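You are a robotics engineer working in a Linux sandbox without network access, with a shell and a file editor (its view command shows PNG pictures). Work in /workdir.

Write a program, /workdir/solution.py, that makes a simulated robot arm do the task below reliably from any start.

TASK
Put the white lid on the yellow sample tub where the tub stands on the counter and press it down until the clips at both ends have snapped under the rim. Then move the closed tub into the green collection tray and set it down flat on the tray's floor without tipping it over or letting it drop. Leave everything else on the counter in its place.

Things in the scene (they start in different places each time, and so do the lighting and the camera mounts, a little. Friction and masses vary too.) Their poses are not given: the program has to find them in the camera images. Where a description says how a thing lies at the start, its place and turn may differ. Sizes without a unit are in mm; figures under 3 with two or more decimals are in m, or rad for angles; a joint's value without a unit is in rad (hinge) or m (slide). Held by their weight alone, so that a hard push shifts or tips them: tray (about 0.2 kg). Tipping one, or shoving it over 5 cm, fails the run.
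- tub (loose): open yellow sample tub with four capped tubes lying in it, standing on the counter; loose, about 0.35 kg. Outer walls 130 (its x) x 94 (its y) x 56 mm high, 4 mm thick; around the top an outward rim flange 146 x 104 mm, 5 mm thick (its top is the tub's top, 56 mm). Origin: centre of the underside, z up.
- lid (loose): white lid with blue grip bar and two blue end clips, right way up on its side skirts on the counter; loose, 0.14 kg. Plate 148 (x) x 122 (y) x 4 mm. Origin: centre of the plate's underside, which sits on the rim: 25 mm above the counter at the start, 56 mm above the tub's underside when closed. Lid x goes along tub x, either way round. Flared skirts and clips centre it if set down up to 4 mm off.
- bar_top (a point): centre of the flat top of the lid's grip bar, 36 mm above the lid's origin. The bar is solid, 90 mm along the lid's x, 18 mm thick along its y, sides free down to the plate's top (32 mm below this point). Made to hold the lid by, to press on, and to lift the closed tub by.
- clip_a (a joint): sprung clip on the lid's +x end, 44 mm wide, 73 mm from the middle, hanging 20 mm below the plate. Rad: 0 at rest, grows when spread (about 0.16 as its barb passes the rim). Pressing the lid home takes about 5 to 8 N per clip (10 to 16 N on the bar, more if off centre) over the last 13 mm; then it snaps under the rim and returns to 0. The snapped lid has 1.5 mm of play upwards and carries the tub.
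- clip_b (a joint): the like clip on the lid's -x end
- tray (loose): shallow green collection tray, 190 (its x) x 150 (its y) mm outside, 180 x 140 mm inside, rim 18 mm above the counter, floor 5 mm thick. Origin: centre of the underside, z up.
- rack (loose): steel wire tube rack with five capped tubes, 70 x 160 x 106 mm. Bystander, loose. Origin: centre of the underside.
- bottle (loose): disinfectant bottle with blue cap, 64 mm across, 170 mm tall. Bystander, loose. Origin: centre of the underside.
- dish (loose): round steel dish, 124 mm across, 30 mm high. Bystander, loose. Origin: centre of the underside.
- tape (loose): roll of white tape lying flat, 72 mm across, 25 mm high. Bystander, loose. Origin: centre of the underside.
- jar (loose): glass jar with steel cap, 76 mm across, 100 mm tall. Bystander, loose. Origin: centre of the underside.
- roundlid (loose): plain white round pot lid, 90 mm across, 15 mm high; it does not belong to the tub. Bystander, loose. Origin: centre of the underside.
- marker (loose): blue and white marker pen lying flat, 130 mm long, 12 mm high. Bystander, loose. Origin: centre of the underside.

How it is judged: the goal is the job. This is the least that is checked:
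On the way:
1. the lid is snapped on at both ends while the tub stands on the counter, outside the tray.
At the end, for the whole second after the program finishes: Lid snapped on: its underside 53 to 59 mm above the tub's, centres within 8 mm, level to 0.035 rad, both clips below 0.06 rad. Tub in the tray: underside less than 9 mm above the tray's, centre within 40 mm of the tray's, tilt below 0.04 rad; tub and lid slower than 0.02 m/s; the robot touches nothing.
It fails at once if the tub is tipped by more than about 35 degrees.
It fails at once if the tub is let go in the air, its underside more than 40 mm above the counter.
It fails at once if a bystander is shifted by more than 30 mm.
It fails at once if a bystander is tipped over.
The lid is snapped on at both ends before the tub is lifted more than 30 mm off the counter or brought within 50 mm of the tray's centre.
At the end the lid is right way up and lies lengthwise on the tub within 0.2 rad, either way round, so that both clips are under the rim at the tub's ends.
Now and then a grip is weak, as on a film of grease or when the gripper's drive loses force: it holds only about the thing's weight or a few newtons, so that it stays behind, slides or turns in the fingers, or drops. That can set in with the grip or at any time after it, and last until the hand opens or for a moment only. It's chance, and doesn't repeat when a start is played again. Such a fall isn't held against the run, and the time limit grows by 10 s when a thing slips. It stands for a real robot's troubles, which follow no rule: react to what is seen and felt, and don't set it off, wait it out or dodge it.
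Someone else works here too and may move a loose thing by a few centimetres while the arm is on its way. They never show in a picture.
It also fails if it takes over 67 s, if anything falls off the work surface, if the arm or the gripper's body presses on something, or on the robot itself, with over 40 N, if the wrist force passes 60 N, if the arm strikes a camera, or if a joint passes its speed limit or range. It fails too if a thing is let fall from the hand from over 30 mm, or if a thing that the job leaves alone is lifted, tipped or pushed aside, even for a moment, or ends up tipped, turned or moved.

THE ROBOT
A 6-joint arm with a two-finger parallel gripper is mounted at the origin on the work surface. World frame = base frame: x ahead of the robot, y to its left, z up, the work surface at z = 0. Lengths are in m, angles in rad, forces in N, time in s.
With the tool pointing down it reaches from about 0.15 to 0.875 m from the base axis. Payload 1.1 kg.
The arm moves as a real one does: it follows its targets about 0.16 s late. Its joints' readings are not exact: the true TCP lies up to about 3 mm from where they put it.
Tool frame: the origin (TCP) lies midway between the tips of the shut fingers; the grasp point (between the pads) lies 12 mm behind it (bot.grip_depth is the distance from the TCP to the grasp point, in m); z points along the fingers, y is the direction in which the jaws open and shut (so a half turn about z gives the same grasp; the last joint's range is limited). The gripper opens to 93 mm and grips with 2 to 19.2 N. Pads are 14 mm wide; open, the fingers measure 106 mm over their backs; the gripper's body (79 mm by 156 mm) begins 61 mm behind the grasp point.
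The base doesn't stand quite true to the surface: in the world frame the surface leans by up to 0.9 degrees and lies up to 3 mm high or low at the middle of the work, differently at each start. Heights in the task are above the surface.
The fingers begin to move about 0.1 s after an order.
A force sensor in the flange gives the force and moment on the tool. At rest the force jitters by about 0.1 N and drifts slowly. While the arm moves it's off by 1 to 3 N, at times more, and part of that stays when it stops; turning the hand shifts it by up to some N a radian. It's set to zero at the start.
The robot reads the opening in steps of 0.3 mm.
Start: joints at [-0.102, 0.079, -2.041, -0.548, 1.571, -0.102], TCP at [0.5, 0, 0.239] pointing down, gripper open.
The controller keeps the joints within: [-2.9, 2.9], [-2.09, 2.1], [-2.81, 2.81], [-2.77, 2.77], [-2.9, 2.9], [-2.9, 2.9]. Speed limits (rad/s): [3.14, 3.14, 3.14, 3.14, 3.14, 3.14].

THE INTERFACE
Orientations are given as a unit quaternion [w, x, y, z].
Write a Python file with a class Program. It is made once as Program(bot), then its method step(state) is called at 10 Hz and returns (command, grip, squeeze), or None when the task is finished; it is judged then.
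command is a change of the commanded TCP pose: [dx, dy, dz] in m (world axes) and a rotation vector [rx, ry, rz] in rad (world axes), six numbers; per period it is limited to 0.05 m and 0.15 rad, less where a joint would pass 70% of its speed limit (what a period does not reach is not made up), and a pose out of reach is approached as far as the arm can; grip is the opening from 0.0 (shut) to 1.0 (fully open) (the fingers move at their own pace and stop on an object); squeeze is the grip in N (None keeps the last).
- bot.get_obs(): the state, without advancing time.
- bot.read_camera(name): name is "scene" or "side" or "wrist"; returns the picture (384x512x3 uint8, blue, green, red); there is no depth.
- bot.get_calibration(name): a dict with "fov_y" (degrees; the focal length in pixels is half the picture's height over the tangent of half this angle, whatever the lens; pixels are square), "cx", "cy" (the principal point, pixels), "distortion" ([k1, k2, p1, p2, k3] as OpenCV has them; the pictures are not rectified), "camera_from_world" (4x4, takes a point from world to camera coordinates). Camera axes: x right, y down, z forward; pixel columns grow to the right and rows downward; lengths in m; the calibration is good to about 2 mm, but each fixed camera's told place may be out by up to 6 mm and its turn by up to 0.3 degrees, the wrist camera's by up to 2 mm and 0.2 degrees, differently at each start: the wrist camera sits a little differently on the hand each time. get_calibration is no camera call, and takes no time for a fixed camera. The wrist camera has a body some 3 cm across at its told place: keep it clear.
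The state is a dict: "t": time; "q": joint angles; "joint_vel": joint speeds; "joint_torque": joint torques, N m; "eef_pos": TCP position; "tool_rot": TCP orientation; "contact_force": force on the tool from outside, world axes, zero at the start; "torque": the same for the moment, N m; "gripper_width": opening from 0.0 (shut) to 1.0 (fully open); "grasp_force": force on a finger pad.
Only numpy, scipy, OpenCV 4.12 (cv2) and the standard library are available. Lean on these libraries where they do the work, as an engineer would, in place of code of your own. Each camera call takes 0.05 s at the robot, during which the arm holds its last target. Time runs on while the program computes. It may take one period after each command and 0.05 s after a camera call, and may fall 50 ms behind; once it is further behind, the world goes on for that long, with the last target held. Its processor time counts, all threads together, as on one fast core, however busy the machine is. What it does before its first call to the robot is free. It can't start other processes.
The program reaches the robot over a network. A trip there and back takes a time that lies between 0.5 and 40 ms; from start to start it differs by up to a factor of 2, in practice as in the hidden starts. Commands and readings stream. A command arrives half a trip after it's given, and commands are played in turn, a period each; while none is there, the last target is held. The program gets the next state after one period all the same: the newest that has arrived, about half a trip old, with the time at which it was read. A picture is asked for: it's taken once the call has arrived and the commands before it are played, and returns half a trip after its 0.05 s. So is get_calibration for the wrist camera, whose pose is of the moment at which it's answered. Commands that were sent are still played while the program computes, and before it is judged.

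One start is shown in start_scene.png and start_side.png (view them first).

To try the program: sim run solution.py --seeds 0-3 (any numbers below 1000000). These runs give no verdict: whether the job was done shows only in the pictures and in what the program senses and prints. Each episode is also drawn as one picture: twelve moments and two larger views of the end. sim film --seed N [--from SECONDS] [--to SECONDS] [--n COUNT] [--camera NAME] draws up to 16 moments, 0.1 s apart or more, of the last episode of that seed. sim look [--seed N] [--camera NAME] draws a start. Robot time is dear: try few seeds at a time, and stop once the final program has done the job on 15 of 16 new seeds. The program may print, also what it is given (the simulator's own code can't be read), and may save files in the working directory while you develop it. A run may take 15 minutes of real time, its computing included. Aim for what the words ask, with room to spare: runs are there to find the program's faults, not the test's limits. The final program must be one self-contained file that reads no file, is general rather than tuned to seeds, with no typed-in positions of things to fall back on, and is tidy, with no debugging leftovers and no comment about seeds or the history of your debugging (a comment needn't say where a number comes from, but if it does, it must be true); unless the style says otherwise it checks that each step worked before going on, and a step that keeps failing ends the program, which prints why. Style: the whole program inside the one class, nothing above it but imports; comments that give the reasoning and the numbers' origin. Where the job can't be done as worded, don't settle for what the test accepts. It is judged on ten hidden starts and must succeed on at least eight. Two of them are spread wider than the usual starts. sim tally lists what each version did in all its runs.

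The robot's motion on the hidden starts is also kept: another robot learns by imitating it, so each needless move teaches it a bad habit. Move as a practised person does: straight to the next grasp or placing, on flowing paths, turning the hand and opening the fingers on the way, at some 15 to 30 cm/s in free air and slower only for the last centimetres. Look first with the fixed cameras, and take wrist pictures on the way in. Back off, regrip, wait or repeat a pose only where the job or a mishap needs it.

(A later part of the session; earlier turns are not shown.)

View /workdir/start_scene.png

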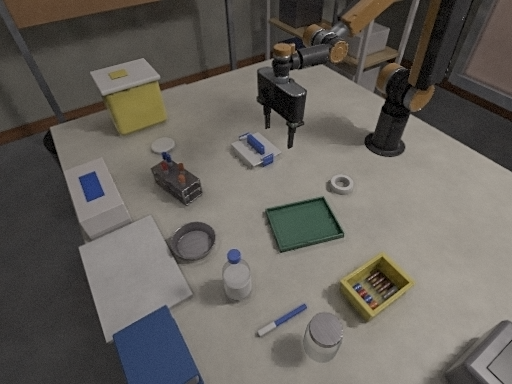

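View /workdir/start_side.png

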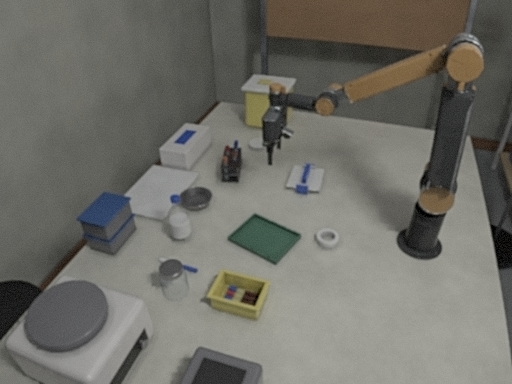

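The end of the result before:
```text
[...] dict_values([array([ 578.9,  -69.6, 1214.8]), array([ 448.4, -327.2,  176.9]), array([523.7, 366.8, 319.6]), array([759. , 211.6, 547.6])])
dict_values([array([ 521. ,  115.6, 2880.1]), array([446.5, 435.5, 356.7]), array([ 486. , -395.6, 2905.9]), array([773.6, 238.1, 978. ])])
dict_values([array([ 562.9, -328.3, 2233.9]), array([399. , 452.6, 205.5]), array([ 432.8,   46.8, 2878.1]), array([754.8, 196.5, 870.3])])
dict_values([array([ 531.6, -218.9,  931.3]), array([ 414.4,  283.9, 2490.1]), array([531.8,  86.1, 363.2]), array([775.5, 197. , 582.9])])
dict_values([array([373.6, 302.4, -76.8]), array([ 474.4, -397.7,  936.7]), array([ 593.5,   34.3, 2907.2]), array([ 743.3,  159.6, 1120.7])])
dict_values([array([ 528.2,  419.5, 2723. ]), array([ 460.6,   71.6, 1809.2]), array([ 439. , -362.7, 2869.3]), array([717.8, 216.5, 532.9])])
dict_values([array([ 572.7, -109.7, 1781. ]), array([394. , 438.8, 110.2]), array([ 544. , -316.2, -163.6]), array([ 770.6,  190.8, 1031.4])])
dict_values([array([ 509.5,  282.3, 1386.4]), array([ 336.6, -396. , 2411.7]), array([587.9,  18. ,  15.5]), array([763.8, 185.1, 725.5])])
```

```bash
cd /workdir; python3 dev/show.py 528_419 f 3 7.2 |grep -v "lid"; cp pics/e.png pics/e3.png; python3 dev/show.py 573_-109 s 5.5 10.7 | cut -c1-175
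```

View /workdir/pics/e.png

View /workdir/pics/e3.png

```text
3.29   FIT tub ['scene', 'side'] pose [ 456.1   58.    -2.4    0.     0.  1845.2] d [  -9.9  -10.5   -2.4    0.     0.  -118.3] err [ 1.6  2.7  2.6  0.   0.  29.8] m 0.72
3.29   FIT tub ['scene', 'side'] pose [439.1  68.2 -16.1   0.    0.  779.8] d [ 16.8 -47.6 -16.1   0.    0.   -5.6] err [ 1.8  2.5  2.6  0.   0.  28.9] m 0.52
5.48   FIT tub ['wrist'] pose [ 457.2   64.    -1.     0.     0.  1812.7] d [ 15.5  18.5  -2.    0.    0.  -16.1] err [ 3.2 10.3  1.4  0.   0.  33.4] m 0.46
5.74   FIT tub ['wrist'] pose [ 459.1   62.5   -1.6    0.     0.  1811. ] d [ 17.4  17.   -2.6   0.    0.  -17.7] err [0.6 0.2 1.7 0.  0.  6.4] m 0.59
6.10   FIT tub ['wrist'] pose [ 459.5   62.6   -2.1    0.     0.  1812.5] d [ 0.4  0.2 -0.5  0.   0.   1.4] err [0.7 0.3 1.8 0.  0.  6.7] m 0.55
5.51 cmd [ 357.6  367.7  159.8    0.     0.  -177.9] act [385.7 306.6 161.1] v 0 Fz -1.6 w 17.9 g 19.2 q6 0.90 
5.61 cmd [ 349.5  386.4  158.9    0.     0.  -131.4] act [374.7 330.8 161. ] v 0 Fz -0.5 w 17.9 g 19.2 q6 0.89 
5.71 cmd [343.8 402.7 154.7   0.    0.  -90.7] act [364.6 352.9 161. ] v 0 Fz -1.3 w 17.9 g 19.2 q6 0.88 
5.81 cmd [ 346.7  414.8  140.8    0.     0.  -112.8] act [355.7 373.  160.5] v 0 Fz -2.2 w 17.9 g 19.2 q6 0.87 
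5.87   FIT lid ['wrist'] pose [ -0.7   0.  -11.6   0.   45.7   6.3] d [-0.8 -0.2  1.3  0.  45.7  3.4] err [ 0.3  0.3  1.5  0.  19.1  3.6] m 0.77
5.87   FIT lid ['wrist'] pose [  0.    0.2 -12.9   0.    0.    3.9] d [ 0.7  0.2 -1.2  0.   0.  -2.4] err [0.1 0.2 0.8 0.  0.  3.2] m 0.76
5.87   FIT tub ['wrist'] pose [  422.3   462.2   -45.6     0.      0.  -1187. ] d [   59.2    46.2   -49.1     0.      0.  -1135.1] err [ 0.5  0.8  1.9  0.   0.  24.3] m 0.75
5.97 cmd [ 353.7  419.4  124.8    0.     0.  -153.3] act [346.1 396.9 156.2] v 0 Fz -0.7 w 17.9 g 19.2 q6 0.86 
6.07 cmd [ 356.9  427.4  116.3    0.     0.  -148.6] act [347.  407.4 149.5] v 0 Fz -0.2 w 17.9 g 19.2 q6 0.88 
6.13   FIT lid ['wrist'] pose [ -0.8   0.1 -11.4   0.   55.1   5.4] d [-0.8 -0.1  1.5  0.  55.1  1.6] err [ 0.2  0.3  1.5  0.  18.1  3.6] m 0.75
6.13   FIT lid ['wrist'] pose [  0.1   0.2 -12.7   0.    0.    2.7] d [ 0.9  0.1 -1.4  0.   0.  -2.7] err [0.1 0.2 0.8 0.  0.  3.2] m 0.76
6.13   FIT tub ['wrist'] pose [ 395.1  487.4  -71.9    0.     0.  -108.6] d [ -27.2   25.2  -26.4    0.     0.  1078.4] err [ 1.   1.6  2.   0.   0.  23.5] m 0.66
6.28 cmd [ 360.1  435.3  107.9    0.     0.  -144. ] act [353.3 417.4 125.9] v 0 Fz -2.1 w 17.9 g 19.2 q6 0.92 
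6.38 cmd [ 363.3  443.3   99.5    0.     0.  -139.3] act [356.5 423.2 122.3] v 0 Fz -1.2 w 17.9 g 19.2 q6 0.93 
6.48 cmd [ 366.4  451.2   91.1    0.     0.  -134.7] act [359.4 430.6 114.7] v 0 Fz -1.0 w 17.9 g 19.2 q6 0.93 
6.58 cmd [ 369.6  459.2   82.7    0.     0.  -130. ] act [362.3 438.4 105.9] v 0 Fz -1.9 w 17.9 g 19.2 q6 0.93 
6.68 cmd [ 372.8  467.1   74.3    0.     0.  -125.4] act [365.4 446.3  97.4] v 0 Fz -1.8 w 17.9 g 19.2 q6 0.93 
6.78 cmd [ 374.1  470.3   74.3    0.     0.  -123.5] act [369.8 454.4  90.2] v 0 Fz 7.9 w 18.4 g 20.0 q6 0.94 
6.88 cmd [ 373.5  478.7   71.4    0.     0.  -118.1] act [373.7 462.9  83.7] v 0 Fz 9.9 w 20.3 g 21.0 q6 0.94 [-18.4 -26.4  87.    3.2  -9.5 -18. ]
6.98 cmd [377.9 480.5  62.3  -0.8 -39.7 -86.2] act [375.9 468.5  79.4] v 0 Fz 10.3 w 21.7 g 22.1 q6 0.94 
7.04   FIT lid ['wrist'] pose [ -1.3  -2.4  16.    0.  351.8 -13.4] d [ -1.4  -2.6  28.8   0.  351.8 -16. ] err [ 0.2  0.2  1.4  0.  11.2  3.6] m 0.77
7.04   FIT lid ['wrist'] pose [ -1.2  -2.1  17.    0.  351.8 -20.2] d [ 0.1  0.2  1.   0.   0.  -6.9] err [0.1 0.2 0.6 0.  0.  3.4] m 0.76
7.04   FIT tub ['wrist'] pose [400.  434.1 -25.4   0.    0.  105.7] d [  5.  -53.3  46.5   0.    0.  214.3] err [0.3 0.3 1.1 0.  0.  3.7] m 0.71
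7.20 cmd [384.6 476.5  51.6  -1.7 -79.4 -57.9] act [377.9 479.6  77.4] v 0 Fz 15.7 w 22.5 g 23.4 q6 0.94 
7.30 cmd [387.2 474.8  51.6  -2.  -95.3 -46.6] act [381.  483.9  75.8] v 0 Fz 23.1 w 23.3 g 23.2 q6 0.93 
7.40 cmd [ 388.3  474.2   51.6   -2.1 -101.7  -42. ] act [388.5 487.6  73.5] v 0 Fz 42.1 w 24.6 g 35.6 q6 0.91 
7.50 cmd [ 388.2  473.8   60.6   -2.2 -104.   -40.5] act [394.6 488.3  73.2] v 0 Fz 45.4 w 24.9 g 38.4 q6 0.89 [  -3.2   52.3   59.3   39.4  236.5 -173.1]
7.60 cmd [ 387.8  471.8   78.4   -2.4 -115.9  -32.4] act [396.7 487.9  73.2] v 0 Fz 41.0 w 24.9 g 37.8 q6 0.88 
7.70 cmd [ 386.5  466.1   91.    -3.2 -151.3   -8.4] act [396.3 485.7  73.6] v 0 Fz 22.1 w 24.6 g 28.0 q6 0.87 
7.80 cmd [ 384.2  455.5   95.6   -4.6 -215.9   35.3] act [391.5 477.9  75.3] v 0 Fz 1.3 w 23.5 g 17.6 q6 0.86 
7.90 cmd [ 383.   446.8   94.6   -5.7 -270.4   72.2] act [389.2 470.3  83.8] v 0 Fz -1.1 w 19.8 g 17.9 q6 0.84 
8.00 cmd [ 384.1  439.6   88.7   -6.7 -316.8  103.6] act [387.6 463.2  92.8] v 0 Fz -1.8 w 17.9 g 19.0 q6 0.81 
8.10 cmd [ 393.3  436.2   85.8   -5.1 -334.6  117.2] act [385.7 453.6  94.7] v 0 Fz -1.4 w 17.9 g 19.0 q6 0.77 
8.16   FIT lid ['wrist'] pose [ -5.6   0.1  -3.7   0.  315.8  -4.1] d [ -4.4   2.2 -20.7   0.  -36.   16.1] err [ 0.2  0.3  1.9  0.  14.4  3.8] m 0.78
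8.16   FIT lid ['wrist'] pose [ -5.6  -0.2  -3.7   0.  315.8   3.6] d [ 0.  -0.3 -0.   0.   0.   7.8] err [0.1 0.2 0.9 0.  0.  3.7] m 0.78
8.16   FIT tub ['wrist'] pose [416.7 436.9  -1.3   0.    0.  112.6] d [16.6  2.8 24.1  0.   0.   6.9] err [0.4 0.3 1.  0.  0.  4.2] m 0.79
8.31 cmd [ 396.8  436.5   97.3   -0.8 -348.2  119.8] act [386.5 443.   92.8] v 0 Fz 4.9 w 18.1 g 19.2 q6 0.72 
8.38   FIT lid ['wrist'] pose [ -6.7  -0.3  -3.2   0.  383.2  12.6] d [-1.1 -0.1  0.6  0.  67.4  9. ] err [ 0.2  0.3  1.8  0.  12.9  3.8] m 0.74
8.38   FIT lid ['wrist'] pose [ -6.6  -0.4  -2.9   0.  383.2  18.4] d [ 0.1 -0.2  0.3  0.   0.   5.8] err [0.1 0.2 1.  0.  0.  3.8] m 0.75
8.38   FIT tub ['wrist'] pose [415.7 437.1  -0.5   0.    0.  150.1] d [-1.   0.2  0.8  0.   0.  37.5] err [0.4 0.4 0.9 0.  0.  5.5] m 0.81
8.47 cmd [ 400.2  436.9  108.8    3.4 -361.8  122.3] act [391.9 438.4  88.2] v 0 Fz -2.9 w 17.9 g 19.0 q6 0.69 
8.57 cmd [ 402.2  437.1  115.5    5.9 -369.8  123.9] act [394.6 436.4  90.7] v 0 Fz -2.8 w 17.9 g 19.0 q6 0.68 
8.68 cmd [ 403.1  437.2  118.2    6.9 -373.   124.5] act [398.  436.3 100.9] v 0 Fz -2.5 w 17.9 g 19.0 q6 0.67 
8.78 cmd [ 406.9  437.2  111.5    6.2 -394.4  141.7] act [401.  436.8 111. ] v 0 Fz -3.1 w 17.9 g 19.0 q6 0.66 
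8.83   FIT lid ['wrist'] pose [ -7.4  -0.9  -3.4   0.  409.1  16. ] d [-0.8 -0.5 -0.5  0.  25.9 -2.4] err [ 0.3  0.3  1.9  0.  12.9  3.9] m 0.73
8.83   FIT lid ['wrist'] pose [ -7.3  -0.8  -3.5   0.  409.1  13.2] d [ 0.1  0.2 -0.1  0.   0.  -2.8] err [0.2 0.3 1.  0.  0.  3.8] m 0.73
8.83   FIT tub ['wrist'] pose [415.2 437.   -0.7   0.    0.  167.9] d [-0.5 -0.1 -0.2  0.   0.  17.8] err [ 1.   1.2  3.   0.   0.  10.4] m 0.68
8.93 cmd [ 411.9  437.6  101.3    5.9 -403.5  149. ] act [403.4 437.2 118.1] v 0 Fz -2.3 w 17.9 g 19.0 q6 0.66 
9.03 cmd [ 415.5  438.    93.7    5.8 -406.9  151.8] act [406.4 437.9 117.7] v 0 Fz -1.3 w 17.9 g 19.0 q6 0.64 
9.13 cmd [ 418.2  438.3   88.1    5.8 -408.2  152.8] act [409.8 437.8 109.5] v 0 Fz -2.6 w 17.9 g 19.0 q6 0.63 
9.23 cmd [ 419.7  438.5   84.7    5.7 -408.7  153.3] act [413.6 437.7 100.2] v 0 Fz -2.3 w 17.9 g 19.0 q6 0.62 
9.33 cmd [ 420.3  438.6   83.4    5.7 -408.9  153.4] act [416.9 437.9  92.9] v 0 Fz -3.4 w 17.9 g 19.0 q6 0.61 
9.43 cmd [ 420.3  438.6   80.4    5.7 -408.9  153.4] act [419.1 438.2  88. ] v 0 Fz -1.6 w 17.9 g 19.0 q6 0.61 [-1.3 -0.2 26.6 -0.7 -0.9 -0.9]
9.53 cmd [ 420.3  438.6   77.4    5.7 -408.9  153.4] act [420.2 438.5  85.5] v 0 Fz -1.7 w 17.9 g 19.1 q6 0.61 [-0.1 -0.1 24.1 -0.3 -1.9 -0.2]
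9.63 cmd [ 420.3  438.6   74.4    5.7 -408.9  153.4] act [420.9 438.7  83.4] v 0 Fz -1.4 w 17.9 g 19.1 q6 0.60 [ 0.6  0.  22.   0.3 -3.  -0.1]
9.73 cmd [ 420.3  438.6   71.5    5.7 -408.9  153.4] act [421.1 438.8  80.7] v 0 Fz -1.1 w 17.9 g 19.1 q6 0.60 [ 0.8  0.1 19.3  0.5 -3.6 -0.2]
9.83 cmd [ 420.3  438.6   68.6    5.7 -408.9  153.4] act [421.3 438.8  77.7] v 0 Fz 0.2 w 17.9 g 19.1 q6 0.60 [ 1.   0.  16.3  0.6 -3.9 -0.5]
9.93 cmd [ 420.3  438.6   66.1    5.7 -408.9  153.4] act [422.2 439.   75.7] v 0 Fz 3.2 w 17.9 g 19.1 q6 0.60 [ 1.9  0.2 14.3  1.7 -6.8 -1.1]
10.03 cmd [ 420.3  438.6   64.     5.7 -408.9  153.4] act [423.1 439.6  74.3] v 0 Fz 7.0 w 17.9 g 19.2 q6 0.60 [  2.9   0.6  12.9   3.9 -10.2  -1.4]
10.13 cmd [ 420.3  438.6   61.4    5.7 -408.9  153.4] act [423.3 439.7  71.9] v 0 Fz 3.1 w 17.9 g 19.2 q6 0.60 [  3.2   0.7  10.5   3.8 -10.1  -1.6]
10.23 cmd [ 420.3  438.6   60.8    5.7 -408.9  153.4] act [423.5 440.   70.1] v 0 Fz 13.3 w 17.9 g 19.2 q6 0.60 [  3.4   0.9   8.6   5.4 -12.2  -1.5]
10.33 cmd [ 420.3  438.6   60.2    5.7 -408.9  153.4] act [424.5 440.6  70.1] v 0 Fz 17.5 w 17.9 g 19.2 q6 0.60 [  4.5   1.4   8.6   7.7 -17.6  -2. ]
10.43 cmd [ 420.3  438.6   68.     5.7 -408.9  153.4] act [425.2 441.1  70. ] v 0 Fz 19.3 w 17.9 g 19.2 q6 0.60 [ 5.5  2.6  4.4 11.5 34.8 -5.7]
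10.50   FIT lid ['wrist'] pose [ -9.2  -0.4  -7.5   0.  466.1  13.4] d [-2.   0.4 -4.   0.  57.1  0.2] err [ 0.3  0.3  1.9  0.  12.6  4. ] m 0.69
10.50   FIT lid ['wrist'] pose [ -9.1  -0.2  -7.1   0.  466.1   9. ] d [ 0.1  0.2  0.4  0.   0.  -4.4] err [0.2 0.3 1.1 0.  0.  3.9] m 0.71
10.61   FIT lid ['scene'] pose [420.4 442.4  58.8  11.5  34.8 162.2] d [ 0.2  1.9 -0.9  0.   0.   0. ] err [ 7.8  2.7 12.3  0.   0.   0. ] m 0.77
10.61   FIT lid ['side'] pose [421.7 445.7  58.8  11.8  34.  162.2] d [ 1.3  5.1 -1.   0.   0.   0. ] err [ 4.3  8.5 11.8  0.   0.   0. ] m 0.72
10.61   FIT lid ['scene', 'side'] pose [420.7 440.4  59.2   0.   13.8 162.3] d [ 0.8  0.1 -0.6  0.  13.8  0. ] err [ 1.9  1.8  3.7  0.  64.4  0. ] m 1.49
10.61   FIT tray ['scene', 'side'] pose [ 542.8 -325.1   -5.1    0.     0.  -151.5] d [   5.   -11.4   -5.1    0.     0.  -151.5] err [ 2.1  4.7  3.3  0.   0.  31.3] m 1.56
10.61   FIT tray ['scene', 'side'] pose [ 542.9 -325.1   -5.1    0.     0.  -151.4] d [  -5.6  -11.6   -5.1    0.     0.  -151.4] err [ 2.1  4.7  3.3  0.   0.  31.3] m 1.56
```

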